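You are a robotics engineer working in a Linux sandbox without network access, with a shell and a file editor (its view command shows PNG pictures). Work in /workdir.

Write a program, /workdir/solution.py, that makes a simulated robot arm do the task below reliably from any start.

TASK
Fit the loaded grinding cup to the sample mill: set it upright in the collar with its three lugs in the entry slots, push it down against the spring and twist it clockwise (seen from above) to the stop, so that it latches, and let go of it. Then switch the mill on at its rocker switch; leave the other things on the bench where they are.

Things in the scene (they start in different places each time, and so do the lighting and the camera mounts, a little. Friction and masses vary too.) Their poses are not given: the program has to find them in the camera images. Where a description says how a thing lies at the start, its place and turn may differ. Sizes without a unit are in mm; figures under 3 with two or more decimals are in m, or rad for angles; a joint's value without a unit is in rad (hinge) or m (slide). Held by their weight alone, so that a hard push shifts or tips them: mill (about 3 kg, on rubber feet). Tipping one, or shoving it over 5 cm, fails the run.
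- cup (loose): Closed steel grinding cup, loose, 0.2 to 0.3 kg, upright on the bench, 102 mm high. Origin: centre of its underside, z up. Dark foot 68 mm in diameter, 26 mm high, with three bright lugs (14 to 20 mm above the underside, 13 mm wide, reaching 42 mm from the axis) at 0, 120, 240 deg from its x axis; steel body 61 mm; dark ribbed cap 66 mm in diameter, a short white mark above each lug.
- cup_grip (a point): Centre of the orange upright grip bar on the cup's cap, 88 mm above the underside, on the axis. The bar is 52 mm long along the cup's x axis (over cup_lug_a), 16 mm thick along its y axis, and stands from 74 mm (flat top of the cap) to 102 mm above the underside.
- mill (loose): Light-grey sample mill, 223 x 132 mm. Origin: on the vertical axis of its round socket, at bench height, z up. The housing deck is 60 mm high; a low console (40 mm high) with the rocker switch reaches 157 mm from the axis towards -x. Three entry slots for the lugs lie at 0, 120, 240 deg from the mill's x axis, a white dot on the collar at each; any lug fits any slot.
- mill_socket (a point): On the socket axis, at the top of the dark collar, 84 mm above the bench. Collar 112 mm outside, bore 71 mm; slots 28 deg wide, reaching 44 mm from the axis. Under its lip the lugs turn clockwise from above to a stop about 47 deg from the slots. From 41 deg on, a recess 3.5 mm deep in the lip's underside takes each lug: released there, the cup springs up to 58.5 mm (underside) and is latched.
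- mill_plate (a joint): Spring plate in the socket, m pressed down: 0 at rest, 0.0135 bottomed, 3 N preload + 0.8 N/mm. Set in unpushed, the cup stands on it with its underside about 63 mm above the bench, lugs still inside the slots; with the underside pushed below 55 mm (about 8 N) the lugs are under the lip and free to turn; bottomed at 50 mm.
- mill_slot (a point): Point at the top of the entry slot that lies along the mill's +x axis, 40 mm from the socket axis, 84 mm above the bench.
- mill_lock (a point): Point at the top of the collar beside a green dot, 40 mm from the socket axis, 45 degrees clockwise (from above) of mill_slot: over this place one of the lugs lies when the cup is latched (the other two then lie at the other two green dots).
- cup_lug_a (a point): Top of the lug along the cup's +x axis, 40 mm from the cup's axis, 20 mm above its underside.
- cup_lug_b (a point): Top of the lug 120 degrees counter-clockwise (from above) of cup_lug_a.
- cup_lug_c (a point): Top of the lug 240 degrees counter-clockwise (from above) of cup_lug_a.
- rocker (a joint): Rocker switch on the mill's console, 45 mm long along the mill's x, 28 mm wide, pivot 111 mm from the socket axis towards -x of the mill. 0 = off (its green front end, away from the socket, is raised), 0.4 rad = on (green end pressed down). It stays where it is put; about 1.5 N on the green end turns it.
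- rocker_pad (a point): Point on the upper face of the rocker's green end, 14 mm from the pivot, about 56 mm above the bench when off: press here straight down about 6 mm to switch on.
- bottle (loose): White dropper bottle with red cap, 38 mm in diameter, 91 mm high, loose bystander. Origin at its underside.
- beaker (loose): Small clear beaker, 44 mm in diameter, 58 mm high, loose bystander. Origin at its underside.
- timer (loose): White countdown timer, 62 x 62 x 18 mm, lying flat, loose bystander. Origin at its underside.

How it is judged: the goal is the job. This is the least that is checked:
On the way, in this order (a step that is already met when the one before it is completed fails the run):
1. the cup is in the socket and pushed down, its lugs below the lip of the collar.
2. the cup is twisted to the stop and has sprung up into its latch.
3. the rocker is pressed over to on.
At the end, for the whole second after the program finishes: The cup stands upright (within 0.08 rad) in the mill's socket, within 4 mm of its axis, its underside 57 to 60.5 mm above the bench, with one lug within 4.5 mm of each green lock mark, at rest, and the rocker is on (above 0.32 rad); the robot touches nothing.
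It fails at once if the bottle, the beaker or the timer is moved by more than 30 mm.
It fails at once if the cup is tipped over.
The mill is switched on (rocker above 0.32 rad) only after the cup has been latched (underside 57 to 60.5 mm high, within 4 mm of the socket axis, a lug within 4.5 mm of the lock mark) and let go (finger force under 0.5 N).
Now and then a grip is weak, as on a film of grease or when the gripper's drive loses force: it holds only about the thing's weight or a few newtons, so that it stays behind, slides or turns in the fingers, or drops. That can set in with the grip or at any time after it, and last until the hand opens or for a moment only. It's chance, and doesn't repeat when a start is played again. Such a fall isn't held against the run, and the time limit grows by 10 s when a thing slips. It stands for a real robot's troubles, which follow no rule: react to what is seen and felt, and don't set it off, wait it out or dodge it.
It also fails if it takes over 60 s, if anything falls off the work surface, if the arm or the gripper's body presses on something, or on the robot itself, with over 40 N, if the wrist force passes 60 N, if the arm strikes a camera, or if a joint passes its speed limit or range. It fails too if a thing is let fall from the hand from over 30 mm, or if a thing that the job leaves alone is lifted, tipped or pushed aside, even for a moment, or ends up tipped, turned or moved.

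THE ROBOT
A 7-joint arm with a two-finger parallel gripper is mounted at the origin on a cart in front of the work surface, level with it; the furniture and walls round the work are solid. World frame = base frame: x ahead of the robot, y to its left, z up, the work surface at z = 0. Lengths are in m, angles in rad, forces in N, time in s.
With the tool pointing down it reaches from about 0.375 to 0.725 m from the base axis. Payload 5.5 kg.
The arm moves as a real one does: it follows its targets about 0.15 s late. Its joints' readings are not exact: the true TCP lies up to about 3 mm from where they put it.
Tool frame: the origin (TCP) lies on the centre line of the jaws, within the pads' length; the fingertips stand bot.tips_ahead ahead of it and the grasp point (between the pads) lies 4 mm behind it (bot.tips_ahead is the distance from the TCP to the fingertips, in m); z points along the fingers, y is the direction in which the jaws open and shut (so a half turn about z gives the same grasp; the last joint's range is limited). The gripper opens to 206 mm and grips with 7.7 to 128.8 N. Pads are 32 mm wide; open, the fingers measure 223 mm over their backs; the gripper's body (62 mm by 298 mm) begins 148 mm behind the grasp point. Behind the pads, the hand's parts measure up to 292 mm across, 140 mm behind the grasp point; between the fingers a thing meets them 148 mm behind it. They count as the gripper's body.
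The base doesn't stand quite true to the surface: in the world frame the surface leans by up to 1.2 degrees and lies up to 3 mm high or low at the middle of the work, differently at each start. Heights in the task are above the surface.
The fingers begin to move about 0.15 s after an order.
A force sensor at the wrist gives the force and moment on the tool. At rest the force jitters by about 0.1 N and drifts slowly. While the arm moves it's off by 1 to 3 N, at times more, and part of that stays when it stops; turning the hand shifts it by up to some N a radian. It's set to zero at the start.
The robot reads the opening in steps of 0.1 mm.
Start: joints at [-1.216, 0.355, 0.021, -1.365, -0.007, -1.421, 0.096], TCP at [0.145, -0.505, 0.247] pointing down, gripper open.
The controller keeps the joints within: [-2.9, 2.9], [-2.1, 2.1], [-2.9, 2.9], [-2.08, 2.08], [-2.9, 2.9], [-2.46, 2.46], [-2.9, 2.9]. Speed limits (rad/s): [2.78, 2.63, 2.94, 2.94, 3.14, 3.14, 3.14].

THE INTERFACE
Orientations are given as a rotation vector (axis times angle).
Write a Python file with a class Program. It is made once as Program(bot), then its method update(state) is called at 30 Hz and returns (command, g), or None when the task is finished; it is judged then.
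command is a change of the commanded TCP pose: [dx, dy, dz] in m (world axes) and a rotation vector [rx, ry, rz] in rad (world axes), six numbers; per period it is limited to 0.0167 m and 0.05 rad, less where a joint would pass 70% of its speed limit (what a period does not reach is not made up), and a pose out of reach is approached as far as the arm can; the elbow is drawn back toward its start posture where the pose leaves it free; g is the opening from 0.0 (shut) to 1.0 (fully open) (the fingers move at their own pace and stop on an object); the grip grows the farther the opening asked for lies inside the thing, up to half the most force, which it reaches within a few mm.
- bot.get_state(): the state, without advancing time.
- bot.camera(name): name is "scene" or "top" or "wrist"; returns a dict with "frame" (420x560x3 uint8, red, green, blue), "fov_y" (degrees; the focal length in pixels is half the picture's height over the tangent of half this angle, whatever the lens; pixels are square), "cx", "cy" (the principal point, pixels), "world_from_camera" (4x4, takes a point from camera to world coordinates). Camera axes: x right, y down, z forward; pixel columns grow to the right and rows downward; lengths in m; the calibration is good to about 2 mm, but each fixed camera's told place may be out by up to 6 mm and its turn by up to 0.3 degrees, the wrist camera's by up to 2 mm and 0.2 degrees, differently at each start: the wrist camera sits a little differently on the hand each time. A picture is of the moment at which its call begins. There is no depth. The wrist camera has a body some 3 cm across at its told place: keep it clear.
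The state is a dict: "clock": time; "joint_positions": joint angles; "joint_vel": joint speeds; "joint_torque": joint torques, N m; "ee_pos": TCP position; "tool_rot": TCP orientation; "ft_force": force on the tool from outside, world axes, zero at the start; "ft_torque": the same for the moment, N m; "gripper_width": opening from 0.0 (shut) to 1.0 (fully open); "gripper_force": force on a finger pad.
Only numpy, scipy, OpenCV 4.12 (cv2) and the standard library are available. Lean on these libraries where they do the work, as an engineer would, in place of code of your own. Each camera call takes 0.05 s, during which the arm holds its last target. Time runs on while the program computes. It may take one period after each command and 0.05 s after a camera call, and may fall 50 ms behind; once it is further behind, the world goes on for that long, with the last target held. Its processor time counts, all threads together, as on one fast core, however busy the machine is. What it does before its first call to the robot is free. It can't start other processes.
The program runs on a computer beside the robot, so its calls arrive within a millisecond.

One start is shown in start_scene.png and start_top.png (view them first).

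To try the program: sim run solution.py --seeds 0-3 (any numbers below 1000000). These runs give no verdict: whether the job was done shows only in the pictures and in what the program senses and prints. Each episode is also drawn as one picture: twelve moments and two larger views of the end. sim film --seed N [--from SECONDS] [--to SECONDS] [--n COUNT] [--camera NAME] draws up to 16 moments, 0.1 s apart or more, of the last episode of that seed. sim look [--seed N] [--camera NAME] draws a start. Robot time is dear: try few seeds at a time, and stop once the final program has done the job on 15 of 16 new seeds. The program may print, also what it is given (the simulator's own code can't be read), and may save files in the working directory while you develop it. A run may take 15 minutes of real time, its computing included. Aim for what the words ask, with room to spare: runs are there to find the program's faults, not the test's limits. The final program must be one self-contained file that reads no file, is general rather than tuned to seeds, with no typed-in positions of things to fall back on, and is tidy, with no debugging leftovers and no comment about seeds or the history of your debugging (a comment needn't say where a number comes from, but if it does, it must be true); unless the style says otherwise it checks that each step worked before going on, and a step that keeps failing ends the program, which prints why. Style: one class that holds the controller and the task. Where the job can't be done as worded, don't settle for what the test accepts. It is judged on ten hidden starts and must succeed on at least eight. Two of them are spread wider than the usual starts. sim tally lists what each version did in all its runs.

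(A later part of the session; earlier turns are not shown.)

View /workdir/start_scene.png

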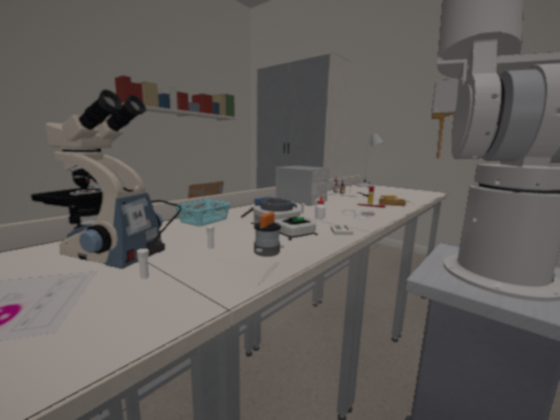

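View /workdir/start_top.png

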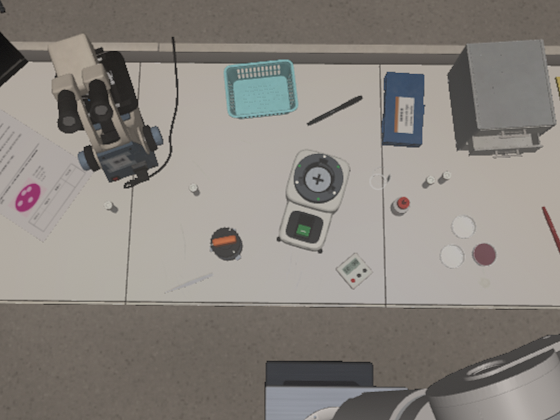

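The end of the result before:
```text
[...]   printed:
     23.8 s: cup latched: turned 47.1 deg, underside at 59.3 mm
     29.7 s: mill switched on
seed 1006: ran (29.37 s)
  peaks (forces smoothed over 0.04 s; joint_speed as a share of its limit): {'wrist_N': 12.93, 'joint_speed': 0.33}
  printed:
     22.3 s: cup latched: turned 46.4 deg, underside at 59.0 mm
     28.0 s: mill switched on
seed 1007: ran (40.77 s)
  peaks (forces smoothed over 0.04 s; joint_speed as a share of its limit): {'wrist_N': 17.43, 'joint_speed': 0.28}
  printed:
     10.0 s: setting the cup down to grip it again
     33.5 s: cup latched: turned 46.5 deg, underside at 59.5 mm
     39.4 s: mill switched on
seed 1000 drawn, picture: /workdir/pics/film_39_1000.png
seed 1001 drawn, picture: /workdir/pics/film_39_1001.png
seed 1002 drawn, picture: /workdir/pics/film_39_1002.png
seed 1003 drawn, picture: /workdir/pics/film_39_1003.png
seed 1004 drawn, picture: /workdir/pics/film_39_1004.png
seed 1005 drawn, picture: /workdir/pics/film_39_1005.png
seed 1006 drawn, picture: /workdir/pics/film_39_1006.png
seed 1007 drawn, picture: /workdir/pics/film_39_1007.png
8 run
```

```bash
cd /workdir; grep -o 'def [a-z_]*' solution.py | sort | uniq -d; sim run solution.py --seeds 1008-1015 | grep -v drawn; python3 -c "
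import cv2,glob,numpy as np
T=[]
for s in range(1000,1016):
    im=cv2.imread(glob.glob(f'pics/film_*_{s}.png')[0]); w=cv2.resize(im[675:1015,:600],(450,255),interpolation=cv2.INTER_AREA); cv2.putText(w,str(s),(5,20),0,.7,(0,0,255),2); T.append(w)
cv2.imwrite('m.png',np.vstack([np.hstack(T[k:k+4]) for k in range(0,16,4)]))"; sim tally
```

View /workdir/m.png

```bash
cd /workdir; sed -n '1,62p;345,763p' solution.py
```

```text
seed 1008: ran (34.12 s)
  peaks (forces smoothed over 0.04 s; joint_speed as a share of its limit): {'wrist_N': 23.5, 'joint_speed': 0.26}
  printed:
     26.5 s: cup latched: turned 46.6 deg, underside at 59.5 mm
     32.8 s: mill switched on
seed 1009: ran (30.57 s)
  peaks (forces smoothed over 0.04 s; joint_speed as a share of its limit): {'wrist_N': 13.9, 'joint_speed': 0.25}
  printed:
     23.4 s: cup latched: turned 46.8 deg, underside at 58.3 mm
     29.2 s: mill switched on
seed 1010: ran (29.98 s)
  peaks (forces smoothed over 0.04 s; joint_speed as a share of its limit): {'wrist_N': 12.73, 'joint_speed': 0.48}
  printed:
     22.9 s: cup latched: turned 47.0 deg, underside at 59.3 mm
     28.6 s: mill switched on
seed 1011: ran (29.73 s)
  peaks (forces smoothed over 0.04 s; joint_speed as a share of its limit): {'wrist_N': 12.89, 'joint_speed': 0.33}
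  printed:
     22.6 s: cup latched: turned 46.8 deg, underside at 58.5 mm
     28.4 s: mill switched on
seed 1012: ran (31.57 s)
  peaks (forces smoothed over 0.04 s; joint_speed as a share of its limit): {'wrist_N': 11.41, 'joint_speed': 0.34}
  printed:
     24.4 s: cup latched: turned 46.5 deg, underside at 59.0 mm
     30.2 s: mill switched on
seed 1013: ran (30.62 s)
  peaks (forces smoothed over 0.04 s; joint_speed as a share of its limit): {'wrist_N': 13.27, 'joint_speed': 0.25}
  printed:
     23.7 s: cup latched: turned 45.3 deg, underside at 59.4 mm
     29.3 s: mill switched on
seed 1014: ran (32.75 s)
  peaks (forces smoothed over 0.04 s; joint_speed as a share of its limit): {'wrist_N': 24.08, 'joint_speed': 0.35}
  printed:
     25.4 s: cup latched: turned 46.5 deg, underside at 58.9 mm
     31.4 s: mill switched on
seed 1015: ran (31.48 s)
  peaks (forces smoothed over 0.04 s; joint_speed as a share of its limit): {'wrist_N': 14.08, 'joint_speed': 0.25}
  printed:
     24.1 s: cup latched: turned 44.0 deg, underside at 58.1 mm
     30.1 s: mill switched on
8 run
versions 1-5: 8 runs
version 6, dev.py: 6 runs, on seeds 3,8,11,13-14,17; peak wrist force 22 N, highest fall 0 mm, largest shift of a thing to be left alone 0 mm
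version 7, iA.py: 1 runs, on seeds 20; peak wrist force 15 N, highest fall 0 mm, largest shift of a thing to be left alone 0 mm
version 8, iB.py: 1 runs, on seeds 21; peak wrist force 19 N, highest fall 14 mm, largest shift of a thing to be left alone 0 mm
version 9, iC.py: 1 runs, on seeds 22; peak wrist force 29 N, highest fall 0 mm, largest shift of a thing to be left alone 0 mm
version 10, iD.py: 1 runs, on seeds 23; peak wrist force 44 N, highest fall 6 mm, largest shift of a thing to be left alone 0 mm
version 11, iD.py: 1 runs, on seeds 23; peak wrist force 13 N, highest fall 9 mm, largest shift of a thing to be left alone 0 mm
version 12, iE.py: 1 runs, on seeds 24; peak wrist force 17 N, highest fall 15 mm, largest shift of a thing to be left alone 0 mm
version 13, dev.py: 6 runs, on seeds 32-33,47,54,59,66; peak wrist force 42 N, highest fall 0 mm, largest shift of a thing to be left alone 0 mm
version 14, dev.py: 3 runs, on seeds 13,33,47; peak wrist force 17 N, highest fall 0 mm, largest shift of a thing to be left alone 0 mm
version 15, iA.py: 1 runs, on seeds 45; peak wrist force 16 N, highest fall 0 mm, largest shift of a thing to be left alone 0 mm
version 16, iC.py: 1 runs, on seeds 47; peak wrist force 20 N, highest fall 0 mm, largest shift of a thing to be left alone 0 mm
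version 17, solution.py as it stands: 16 runs, on seeds 1000-1015; peak wrist force 25 N, highest fall 0 mm, largest shift of a thing to be left alone 0 mm
```

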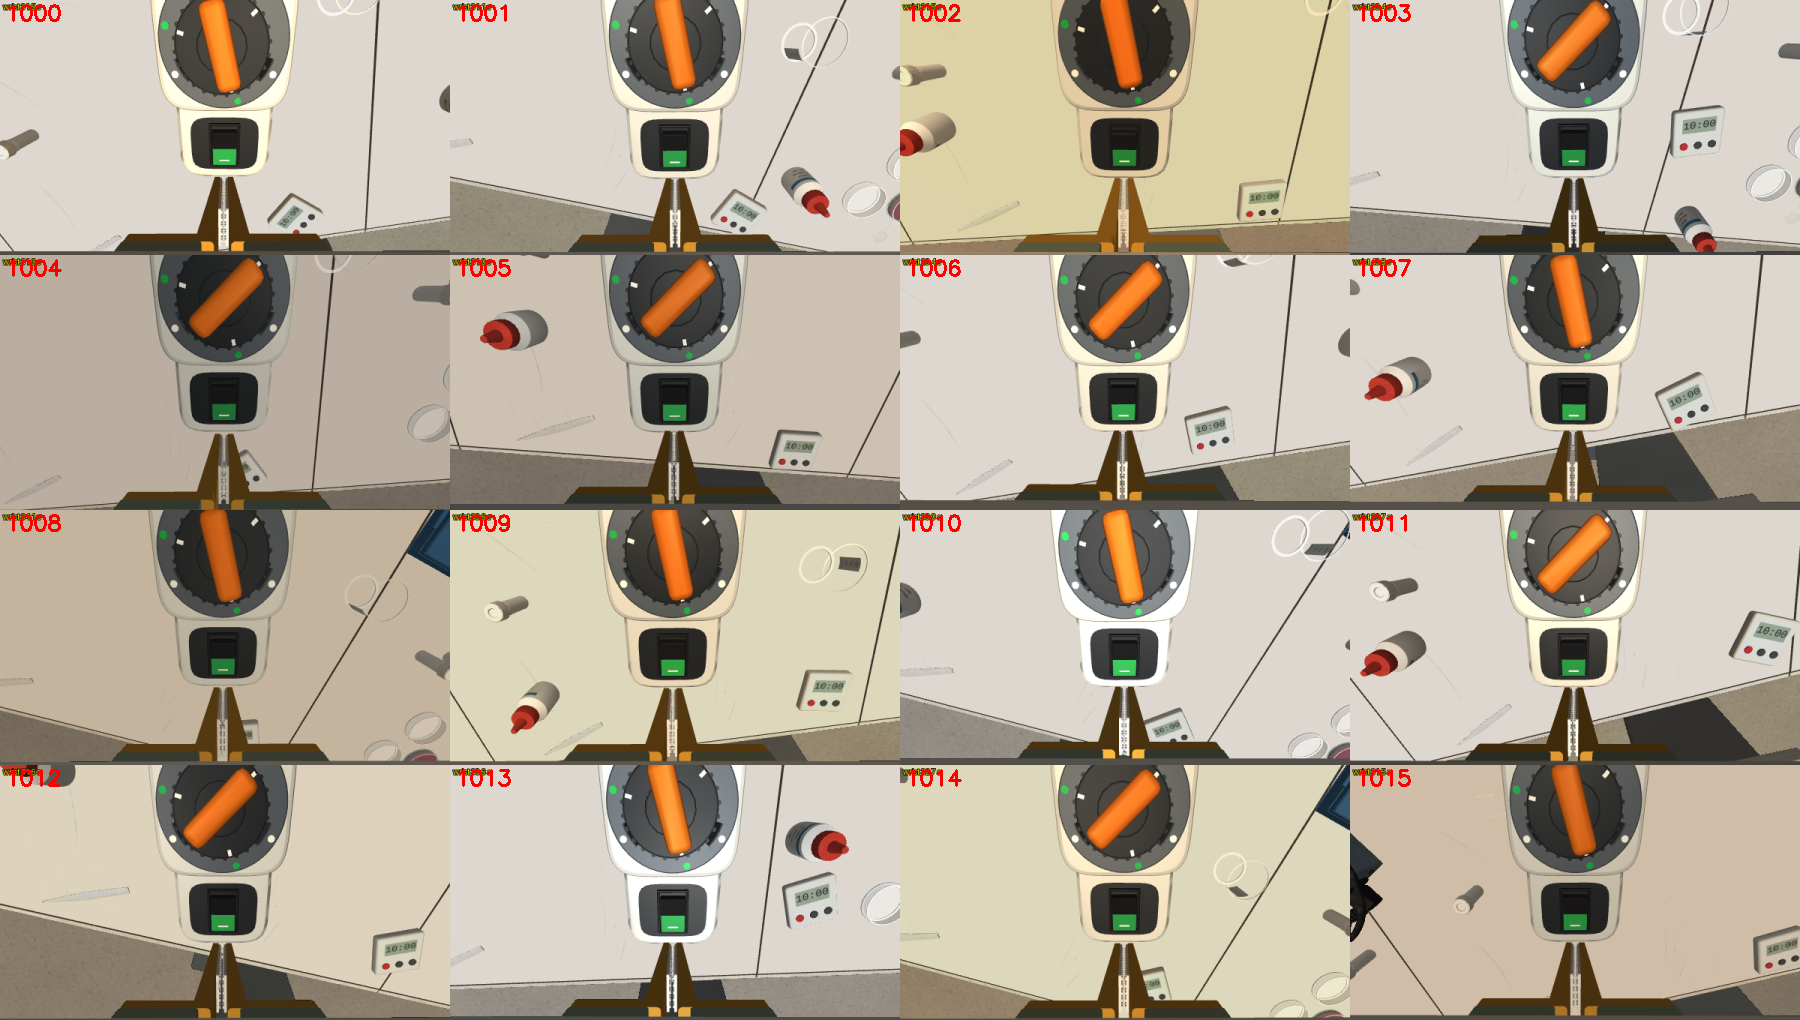

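```text
"""Fit the grinding cup to the sample mill's bayonet socket, then switch the mill on.

The top camera finds the mill and the cup roughly, the wrist camera measures them, and the
wrist force sensor ends the push, the twist and the press on the rocker.

The cup is taken by its grip bar, unless that would swing the long gripper body out of the work
area into the equipment behind it; then it is taken by its round cap, which allows any yaw.

A hand target is [x, y, z, yaw, lean]. The hand frame is the tool frame turned z up, x towards
the wrist camera. The pose of a thing is [x, y, z, yaw]: the centre of the collar's top for the
mill, the centre of the cap's top for the cup.
"""
import itertools

import cv2
import numpy as np
from scipy.spatial.transform import Rotation

RATE = 30.0
THIRD = 2 * np.pi / 3
JAW_SPAN = 0.206

# Cup. Points on a level face are complex numbers, x + iy.
CAP_TOP, CAP_DIAMETER = 0.074, 0.066
BAR_HEIGHT, BAR_LENGTH, BAR_THICKNESS = 0.028, 0.052, 0.016
FOOT_RADIUS, FOOT_TAPER = 0.034, 0.007   # the foot has its full width from this height up
CUP_WEIGHT = 2.5
CAP_MARKS = 0.02914 * np.exp(1j * THIRD * np.arange(3))

# Mill. Heights are above the bench.
COLLAR_TOP = 0.084
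COLLAR_DOTS = 0.0505 * np.exp(1j * np.radians([0, 120, 240, -45, 75, 195]))
RESTING_HEIGHT, LATCHED_HEIGHT = 0.063, 0.0585
STOP_ANGLE = np.radians(47)
PAD_REACH, PAD_HEIGHT = 0.125, 0.056      # the rocker's green end, from the socket axis

# Handling.
BAR_GRIP = (BAR_THICKNESS, CAP_TOP + 0.005)   # width, and height of the fingertips on the cup
CAP_GRIP = (CAP_DIAMETER, CAP_TOP - 0.012)
LOOK_OPENING, POKE_OPENING, JAW_ROOM = 0.085, 0.002, 0.022
FINGER_HALF_WIDTH = 0.016
BODY_CORNERS = np.array([0.031 + 0.149j, 0.031 - 0.149j, -0.031 + 0.149j, -0.031 - 0.149j])
CARRY_HEIGHT = 0.104      # underside of the carried cup above the bench
WORK_RADIUS = 0.765       # the work area ends this far from the base axis
SWING_RADIUS = 0.56       # swings bow in to this radius, away from the back of the bench
PUSH_FORCE = 11.5         # plate about midway between "lugs free" and "bottomed"
STOP_TORQUE = 0.35
PRESS_FORCE = 6.0
PRESS_LEAN = 0.25
BUMP_FORCE = 35.0
FIRM_GRIP = 50.0          # a sound grip reads about 64 N
CUP_TRIES = 5


class Program:
    def __init__(self, bot):
        self.bot = bot
        self.state = bot.get_state()
        self.rot = Rotation.from_rotvec(self.state["tool_rot"])
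        self.target = np.r_[self.state["ee_pos"], self.measured_yaw(0.0), 0.0]
        self.start = self.target.copy()
        self.opening = LOOK_OPENING
        """Press the rocker's green end with one edge of the shut fingertips."""
        yaw = self.mill[3]
        lean = Rotation.from_euler("y", PRESS_LEAN)
        edge = lean.apply([FINGER_HALF_WIDTH, self.jaw_line, -self.bot.tips_ahead])
        self.opening = POKE_OPENING
        off_length = None
        for outward in (-0.001, -0.004, 0.002):
            pad = self.over(self.mill, yaw, -PAD_REACH - outward, PAD_HEIGHT - COLLAR_TOP)[:3]
            touch = self.hand_for(pad, edge, yaw)
            touch[4] = PRESS_LEAN
            above = self.raised(touch, 0.04)
            yield from self.move(self.at_height(touch, self.target[2]), 0.25)
            yield from self.move(above, 0.25)
            yield from self.settle()
            off_length = off_length or self.green_length(self.bot.camera("wrist"))
            yield from self.move(self.raised(touch, 0.012), 0.1)
            yield from self.settle()
            self.tare = self.state["ft_force"].copy()
            stopped = yield from self.lower(touch[2] - 0.012, 0.008, PRESS_FORCE)
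            yield from self.move(above, 0.1)
            yield from self.settle()
            if stopped and self.green_length(self.bot.camera("wrist")) < off_length - 0.0025:
                return
            self.report("the rocker is not seen to be on")
        raise RuntimeError("the rocker does not go over")

    # ------------------------------------------------------------------ checks

    @property
    def bench(self):
        """Height of the bench at the mill."""
        return self.mill[2] - COLLAR_TOP

    @property
    def grip_height(self):
        """Height of the TCP above the cup's underside in a fresh grip."""
        return self.tip_height + self.bot.tips_ahead

    @property
    def force(self):
        return self.state["ft_force"] - self.tare

    def near_mill(self, cup):
        return np.linalg.norm(cup[:2] - self.mill[:2]) < 0.09

    def twist_of(self, cup):
        """Clockwise angle from the entry slots to the lugs."""
        return self.nearest(self.mill[3] - cup[3], THIRD, STOP_ANGLE / 2)

    def height_of(self, cup):
        """Height of a cup's underside above the bench."""
        return cup[2] - CAP_TOP - self.bench

    def foot_height(self):
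        """Height of the held cup's underside above the bench."""
        return self.state["ee_pos"][2] + self.foot[2] - self.bench

    def is_seated(self, cup):
        """The lugs are in the slots or under the lip, not on top of it."""
        twist = np.degrees(self.twist_of(cup))
        highest = RESTING_HEIGHT + (0.007 if twist < 5 else 0.002)
        return (np.linalg.norm(cup[:2] - self.mill[:2]) < 0.005 and -6 < twist < 52
                and self.height_of(cup) < highest)

    def is_latched(self, cup):
        return (self.is_seated(cup) and self.twist_of(cup) > STOP_ANGLE - np.radians(3.5)
                and abs(self.height_of(cup) - LATCHED_HEIGHT) < 0.003)

    def holding(self):
        """The jaws are neither shut on nothing nor pried open."""
        return abs(self.state["gripper_width"] * JAW_SPAN - self.grip_width) < 0.003

    def firm(self):
        return self.holding() and self.state["gripper_force"] > FIRM_GRIP

    def grip_is_sound(self):
        """The grip feels firm and, by a glance five times a second, the cup stays put in it."""
        if self.state["clock"] > self.tracked_at + 0.2:
            self.track_cup(self.bot.camera("wrist"))
        return self.firm() and not self.slipped and self.is_free()

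    def may_carry_on(self):
        """Over the mill, the socket is the nearest safe place even for a badly held cup."""
        return self.grip_is_sound() or (self.near_mill(self.target) and self.holding()
                                        and self.is_free())

    def is_free(self):
        return np.linalg.norm(self.state["ft_force"]) < BUMP_FORCE

    # ------------------------------------------------------------------ motion

    def step(self, target, trim=0.0):
        """The command that takes the hand to a new target; trim works off a standing error."""
        rot = Rotation.from_euler("xyz", [np.pi, target[4], target[3]])
        command = np.r_[target[:3] - self.target[:3], (rot * self.rot.inv()).as_rotvec()] + trim
        self.target, self.rot = np.array(target), rot
        return command, self.opening / JAW_SPAN

    def wait(self, seconds):
        for _ in range(round(seconds * RATE)):
            yield self.step(self.target)

    def settle(self):
        """Let the arm catch up, and make up for any motion that its limits cut off."""
        yield from self.wait(0.25)
        for _ in range(int(RATE)):
            offset = self.target[:3] - self.state["ee_pos"]
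            turn = (self.rot * Rotation.from_rotvec(self.state["tool_rot"]).inv()).as_rotvec()
            if np.linalg.norm(offset) < 0.003 and np.linalg.norm(turn) < 0.012:
                return
            yield self.step(self.target, np.clip(0.08 * np.r_[offset, turn], -0.003, 0.003))

    def move(self, goal, speed, check=None):
        """Smooth move round the base. Stops and returns False when the given check fails."""
        start, end = (np.r_[np.hypot(*p[:2]), np.arctan2(p[1], p[0]), p[2:]]
                      for p in (self.target, goal))
        span, radius = np.abs(end - start), (start[0] + end[0]) / 2
        bow = np.clip(radius - SWING_RADIUS, 0.0, 0.15 * span[1])
        length = np.linalg.norm([span[0], radius * span[1], span[2]])
        if length < 1e-4 and span[3:].max() < 1e-3:
            return True
        seconds = max(1.5 * length / speed, 1.5 * np.hypot(*span[3:]) / 1.2,
                      np.sqrt(6 * length / 1.2))
        count = int(np.ceil(seconds * RATE))
        for i in range(1, count + 1):
            if check is not None and not check():
                return False
            share = (i / count) ** 2 * (3 - 2 * i / count)
            r, azimuth, *rest = start + share * (end - start)
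            r -= bow * np.sin(np.pi * share)
            yield self.step(np.r_[r * np.cos(azimuth), r * np.sin(azimuth), rest])
        return True

    def travel(self, goal):
        """Move the empty hand at the higher of its two heights."""
        if np.linalg.norm(goal[:2] - self.target[:2]) > 0.1 and goal[2] > self.target[2] + 0.02:
            yield from self.move(self.at_height(self.target, goal[2]), 0.3)
        if not (yield from self.move(goal, 0.45, self.is_free)):
            raise RuntimeError("the hand bumped into something")

    def lower(self, height, speed, limit, compliant=False):
        """Go straight down to a height. True if a force over the limit ended it early."""
        while self.target[2] > height:
            if self.force[2] > limit:
                yield self.step(self.raised(self.halted(), 0.0005))
                return True
            target = self.yielded() if compliant else self.target.copy()
            target[2] = max(height, target[2] - speed / RATE)
            drift = target[:2] - self.state["ee_pos"][:2]
            yield self.step(target, np.r_[0.04 * drift, np.zeros(4)])
        return False

    def halted(self):
        """The target, drawn back to the height that the lagging arm has reached."""
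        return self.at_height(self.target, self.state["ee_pos"][2])

    def yielded(self):
        """The target, giving way a little to a sideways force."""
        side = self.force[:2]
        target = self.target.copy()
        target[:2] += 2e-5 * np.clip(side - np.clip(side, -1.0, 1.0), -10.0, 10.0)
        return target

    # ------------------------------------------------------------------ geometry

    @staticmethod
    def nearest(angle, period, wanted):
        """The angle, plus whole periods, that lies nearest to the wanted one."""
        return angle + period * round((wanted - angle) / period)

    @staticmethod
    def raised(target, by):
        return target + [0.0, 0.0, by, 0.0, 0.0]

    @staticmethod
    def at_height(target, height):
        return np.r_[target[:2], height, target[3:]]

    def carried(self, target):
        return self.at_height(target, self.bench + CARRY_HEIGHT - self.foot[2])

    def clear_of_bar(self, gripping):
        return self.raised(gripping, CAP_TOP + BAR_HEIGHT - self.tip_height + 0.011)

    @staticmethod
    def hand_for(point, in_hand, yaw):
        """The target that puts a point of the hand frame on a point of the world."""
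        return np.r_[point - Rotation.from_euler("z", yaw).apply(in_hand), yaw, 0.0]

    def over(self, pose, yaw, ahead, above):
        return self.hand_for(pose[:3], [-ahead, 0.0, -above], yaw)

    def to_hand(self, point):
        turn = Rotation.from_rotvec(self.state["tool_rot"]) * Rotation.from_euler("x", np.pi)
        return turn.inv().apply(point - self.state["ee_pos"])

    def measured_yaw(self, near):
        x_axis = Rotation.from_rotvec(self.state["tool_rot"]).apply([1.0, 0.0, 0.0])
        return self.nearest(np.arctan2(x_axis[1], x_axis[0]), 2 * np.pi, near)

    # ------------------------------------------------------------------ vision

    @staticmethod
    def plan_view(camera, centre, height, half, pixel):
        """The picture laid on a level plane, and the x + iy of each of its pixels."""
        focal = camera["frame"].shape[0] / 2 / np.tan(np.radians(camera["fov_y"]) / 2)
        lens = np.array([[focal, 0, camera["cx"]], [0, focal, camera["cy"]], [0, 0, 1]])
        xs, ys = (c + np.arange(-round(h / pixel), round(h / pixel) + 1) * pixel
                  for c, h in zip(centre, np.broadcast_to(half, 2)))
        plane = np.array([[pixel, 0, xs[0]], [0, pixel, ys[0]], [0, 0, height], [0, 0, 1]])
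        warp = lens @ np.linalg.inv(camera["world_from_camera"])[:3] @ plane
        view = cv2.warpPerspective(camera["frame"], warp, (len(xs), len(ys)),
                                   flags=cv2.INTER_LINEAR | cv2.WARP_INVERSE_MAP,
                                   borderValue=(160, 160, 160))
        return view, xs + 1j * ys[:, None]

    def hand_view(self, camera, centre, height, half, pixel):
        """A plan view of the wrist camera's picture in the hand frame."""
        camera = dict(camera, world_from_camera=self.hand_from_camera)
        return self.plan_view(camera, centre, height, half, pixel)

    @staticmethod
    def orange(view):
        return cv2.inRange(cv2.cvtColor(view, cv2.COLOR_RGB2HSV), (5, 95, 40), (19, 255, 255))

    @staticmethod
    def green(view):
        return cv2.inRange(cv2.cvtColor(view, cv2.COLOR_RGB2HSV), (50, 65, 40), (78, 255, 255))

    @staticmethod
    def axis_of(points):
        """Centre and direction of a long blob."""
        middle = points.mean()
        return middle, np.angle(((points - middle) ** 2).sum()) / 2

    def find_mill(self, camera):
        """Rough pose of the mill: a dark ring on a light ground, with a green rocker beside it."""
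        pixel = 0.002
        view, grid = self.plan_view(camera, (0.55, 0.0), COLLAR_TOP, (0.35, 0.6), pixel)
        radius = pixel * np.hypot(*np.mgrid[-31:32, -31:32])
        ring = np.select([radius < 0.026, radius < 0.056, radius < 0.063], [1.0, 0.0, 1.0], 0.7)
        score = cv2.matchTemplate(np.float32(view[..., 1]), np.float32(ring), cv2.TM_CCOEFF_NORMED)
        _, best, _, (col, row) = cv2.minMaxLoc(score)
        socket = grid[row + 31, col + 31]

        view, grid = self.plan_view(camera, (socket.real, socket.imag), PAD_HEIGHT, 0.15, pixel)
        rocker = grid[(self.green(view) > 0) & (np.abs(np.abs(grid - socket) - PAD_REACH) < 0.02)]
        if best < 0.45 or len(rocker) < 30:
            raise RuntimeError("the top camera shows no mill")
        rocker = np.median(rocker.real) + 1j * np.median(rocker.imag)
        return np.array([socket.real, socket.imag, COLLAR_TOP, np.angle(socket - rocker)])

    def find_bar(self, camera, centre, height, half, pixel):
        """Centre and direction of the orange bar with the darkest ground beside it, or None."""
        view, grid = self.plan_view(camera, centre, height, half, pixel)
        value = view.max(axis=2)
        mask = self.orange(view)
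        best, bar = 1.25, None
        for outline in cv2.findContours(mask, cv2.RETR_EXTERNAL, cv2.CHAIN_APPROX_NONE)[0]:
            if not 0.5 < cv2.contourArea(outline) * pixel ** 2 / BAR_LENGTH / BAR_THICKNESS < 2.6:
                continue
            thickness, length = pixel * np.sort(cv2.minAreaRect(outline)[1])
            if not (0.038 < length < 0.08 and 0.01 < thickness < 0.035):
                continue
            blob = cv2.drawContours(np.zeros_like(mask), [outline], 0, 255, -1)
            rim = cv2.dilate(blob, None, iterations=max(2, round(0.005 / pixel))) - blob
            contrast = np.percentile(value[blob > 0], 70) / (np.percentile(value[rim > 0], 35) + 1)
            middle, direction = self.axis_of(grid[blob > 0])
            if contrast > best and abs(middle) < WORK_RADIUS:
                best, bar = contrast, (middle, direction)
        return bar

    def find_cup(self, camera, cap_height):
        """Rough pose of the cup, its yaw only up to a half turn, or None."""
        bar = self.find_bar(camera, (0.55, 0.0), cap_height + 0.7 * BAR_HEIGHT, (0.3, 0.7), 0.002)
        return bar and np.array([bar[0].real, bar[0].imag, cap_height, bar[1]])

    def bright_spots(self, camera, pose, half, min_area, max_area):
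        """Centres of the small, compact bright spots on the level plane through a pose."""
        pixel = 0.0005
        view, grid = self.plan_view(camera, pose[:2], pose[2], half, pixel)
        relief = cv2.morphologyEx(view[..., 1], cv2.MORPH_TOPHAT, np.ones((17, 17), np.uint8))
        peak = cv2.dilate(relief, np.ones((11, 11), np.uint8))
        mask = (relief > 0.5 * peak) & (peak > 20)
        count, labels, stats, _ = cv2.connectedComponentsWithStats(np.uint8(mask))
        spots = []
        for label in range(1, count):
            x, y, w, h, area = stats[label]
            if min_area < area * pixel ** 2 < max_area and max(w, h) * pixel < 0.009:
                box = np.s_[max(y - 2, 0):y + h + 2, max(x - 2, 0):x + w + 2]
                weight = np.clip(relief[box] / relief[box].max() - 0.3, 0.0, 0.5)
                spots.append((weight * grid[box]).sum() / weight.sum())
        return np.array(spots, complex)

    @staticmethod
    def fit_pattern(camera, height, pattern, spots):
        """Pose of a level pattern of points from where they show on the plane at a height.

        The apparent size of the pattern gives its true height. Also returns the worst misfit.
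        """
        design = np.c_[pattern, np.ones(len(pattern))]
        (gain, middle), *_ = np.linalg.lstsq(design, spots, rcond=None)
        x, y, z = camera["world_from_camera"][:3, 3]
        centre = complex(x, y) + (middle - complex(x, y)) / abs(gain)
        pose = np.array([centre.real, centre.imag, z - (z - height) / abs(gain), np.angle(gain)])
        return pose, np.abs(design @ [gain, middle] - spots).max()

    def measure_mill(self, camera, level=False):
        """Pose of the mill from its dots, or None. With level, height and yaw count as known."""
        spots = self.bright_spots(camera, self.mill, 0.08, 2.2e-5, 4.5e-5)
        if len(spots) < 2:
            return None
        centres = spots[:, None] - COLLAR_DOTS * np.exp(1j * self.mill[3])
        gaps = np.abs(centres[None] - centres.reshape(-1, 1, 1))
        tolerance = 0.001 if level else 0.006
        gaps = gaps[np.minimum(gaps.min(axis=1), tolerance).sum(axis=1).argmin()]
        dots = np.flatnonzero(gaps.min(axis=0) < tolerance)
        seen = gaps.argmin(axis=0)[dots]
        if level:
            centre = centres[seen, dots].mean()
            needed = 2 if abs(centre - complex(*self.mill[:2])) < 0.006 else 3
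            return np.r_[centre.real, centre.imag, self.mill[2:]] if len(dots) >= needed else None
        if len(dots) < 5:
            return None
        pose, misfit = self.fit_pattern(camera, self.mill[2], COLLAR_DOTS[dots], spots[seen])
        return pose if misfit < 0.0008 else None

    def refresh_mill(self, camera):
        """Place the mill anew from the dots that the cup leaves in view, if enough show."""
        mill = self.measure_mill(camera, level=True)
        if mill is not None:
            self.mill = mill

    def measure_cup(self, camera, guess):
        """Pose of the upright cup from the white marks on its cap and its bar, or None."""
        bar_level = guess[2] + 0.85 * BAR_HEIGHT
        bar = self.find_bar(camera, guess[:2], bar_level, 0.09, 0.001)
        if bar is None:
            return None
        spots = self.bright_spots(camera, np.r_[bar[0].real, bar[0].imag, guess[2]], 0.06,
                                  4e-6, 2.2e-5)
        x, y, z = camera["world_from_camera"][:3, 3]
        nadir = complex(x, y)
        best, placed = 1.0, None
        for pair, first in itertools.product(itertools.permutations(spots, 2), range(3)):
            gain = (pair[1] - pair[0]) / (CAP_MARKS[first] - CAP_MARKS[first - 1])
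            if not 0.75 < abs(gain) < 1.35:
                continue
            middle = pair[1] - gain * CAP_MARKS[first]
            cap = z - (z - guess[2]) / abs(gain)
            shown = (z - bar_level) / (z - cap - 0.85 * BAR_HEIGHT) / abs(gain)
            cost = np.hypot(abs(nadir + (middle - nadir) * shown - bar[0]) / 0.006,
                            self.nearest(np.angle(gain) - bar[1], np.pi, 0.0) / 0.15)
            if cost < best:
                best, placed = cost, (middle, gain)
        if placed is None:
            return None

        middle, gain = placed
        gaps = np.abs(spots[:, None] - middle - gain * CAP_MARKS)
        found = gaps.min(axis=0) < 0.003
        if found.all() and ((nadir - middle) / gain).real < 0.022:
            found[0] = False      # from here the end of the bar hides part of this mark
        pose, misfit = self.fit_pattern(camera, guess[2], CAP_MARKS[found],
                                        spots[gaps.argmin(axis=0)[found]])
        return pose if misfit < 0.0015 else None

    def bar_in_hand(self, camera):
        """Centre and direction of the bar between the fingers, hand frame, or None."""
        view, grid = self.hand_view(camera, (0.0, 0.0), CAP_TOP + BAR_HEIGHT - self.grip_height,
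                                    (0.05, self.grip_width / 2 + 0.008), 0.0004)
        labels = cv2.connectedComponents(self.orange(view))[1]
        core = labels[np.abs(grid) < 0.006]
        if not core.any():
            return None
        return self.axis_of(grid[labels == np.bincount(core[core > 0]).argmax()])

    def bar_change(self, before, after):
        return after[0] - before[0], self.nearest(after[1] - before[1], np.pi, 0.0)

    def track_cup(self, camera):
        """Follow the held cup as it slides or turns; a bar that sinks shifts towards the camera."""
        self.tracked_at = self.state["clock"]
        bar = self.bar_in_hand(camera)
        if bar is None:
            self.slipped = True
            return
        moved, turned = self.bar_change(self.held_bar, bar)
        if abs(moved) > 0.0012 or abs(turned) > 0.04:
            x, _, z = self.hand_from_camera[:3, 3]
            depth = z - self.foot[2] - CAP_TOP - BAR_HEIGHT / 2
            self.foot[2] -= np.clip(moved.real * depth / (x - bar[0].real), -0.01, BAR_HEIGHT)
            self.lug += turned
            self.held_bar, self.slipped = bar, True

    def measure_foot(self, camera):
        """Correct the held cup's foot along the hand's x, from its outline against the plate."""
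        pixel = 0.00025
        view, grid = self.hand_view(camera, self.foot[:2] + [0.03, 0.0],
                                    self.foot[2] + FOOT_TAPER, (0.016, 0.022), pixel)
        slope = cv2.Sobel(cv2.GaussianBlur(np.float32(view[..., 1]), (0, 0), 2), -1, 1, 0)
        side = np.abs(grid.imag - self.foot[1])
        centre = grid.real - np.sqrt(FOOT_RADIUS ** 2 - side ** 2)
        usable = (side > 0.011) & (np.abs(centre - self.foot[0]) < 0.007)
        cols = np.where(usable, slope, 0.0).argmax(axis=1)
        rows = np.flatnonzero(usable.any(axis=1))
        votes = centre[rows, cols[rows]]
        agreeing = votes[np.abs(votes - np.median(votes)) < 0.0006]
        if len(agreeing) > len(votes) / 2:
            self.foot[0] = agreeing.mean()

    def green_length(self, camera):
        """Apparent length of the rocker's green end. Seen from the socket, it shrinks when on."""
        pad = self.over(self.mill, self.mill[3], -PAD_REACH, PAD_HEIGHT - COLLAR_TOP)
        view, grid = self.plan_view(camera, pad[:2], pad[2], 0.03, 0.0005)
        along = (grid[self.green(view) > 0] * np.exp(-1j * self.mill[3])).real
        if len(along) < 500:
            raise RuntimeError("the wrist camera does not show the rocker")
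        return np.ptp(np.percentile(along, [2, 98]))
```

```bash
cd /workdir; python3 - <<'E'
import ast
old=open('solution.py').read()
new=old.replace('"""Move the empty hand at the higher of its two heights."""','"""Move the empty hand; on a long way to a higher goal, rise first."""')
def bare(t):
    m=ast.parse(t)
    for n in ast.walk(m):
        if isinstance(n,ast.FunctionDef) and ast.get_docstring(n): n.body=n.body[1:]
    return ast.dump(m)
assert new!=old and bare(new)==bare(old); open('solution.py','w').write(new); print('same code')
E
rm -rf d __pycache__ an*.py off*.py probe*.py i[A-E].py inj.py hooks.py dev.py lg.py rk.py v_bar_only.py m.png m0.png m1.png m2.png; ls
```

```text
same code
pics
solution.py
start_scene.png
start_top.png
```

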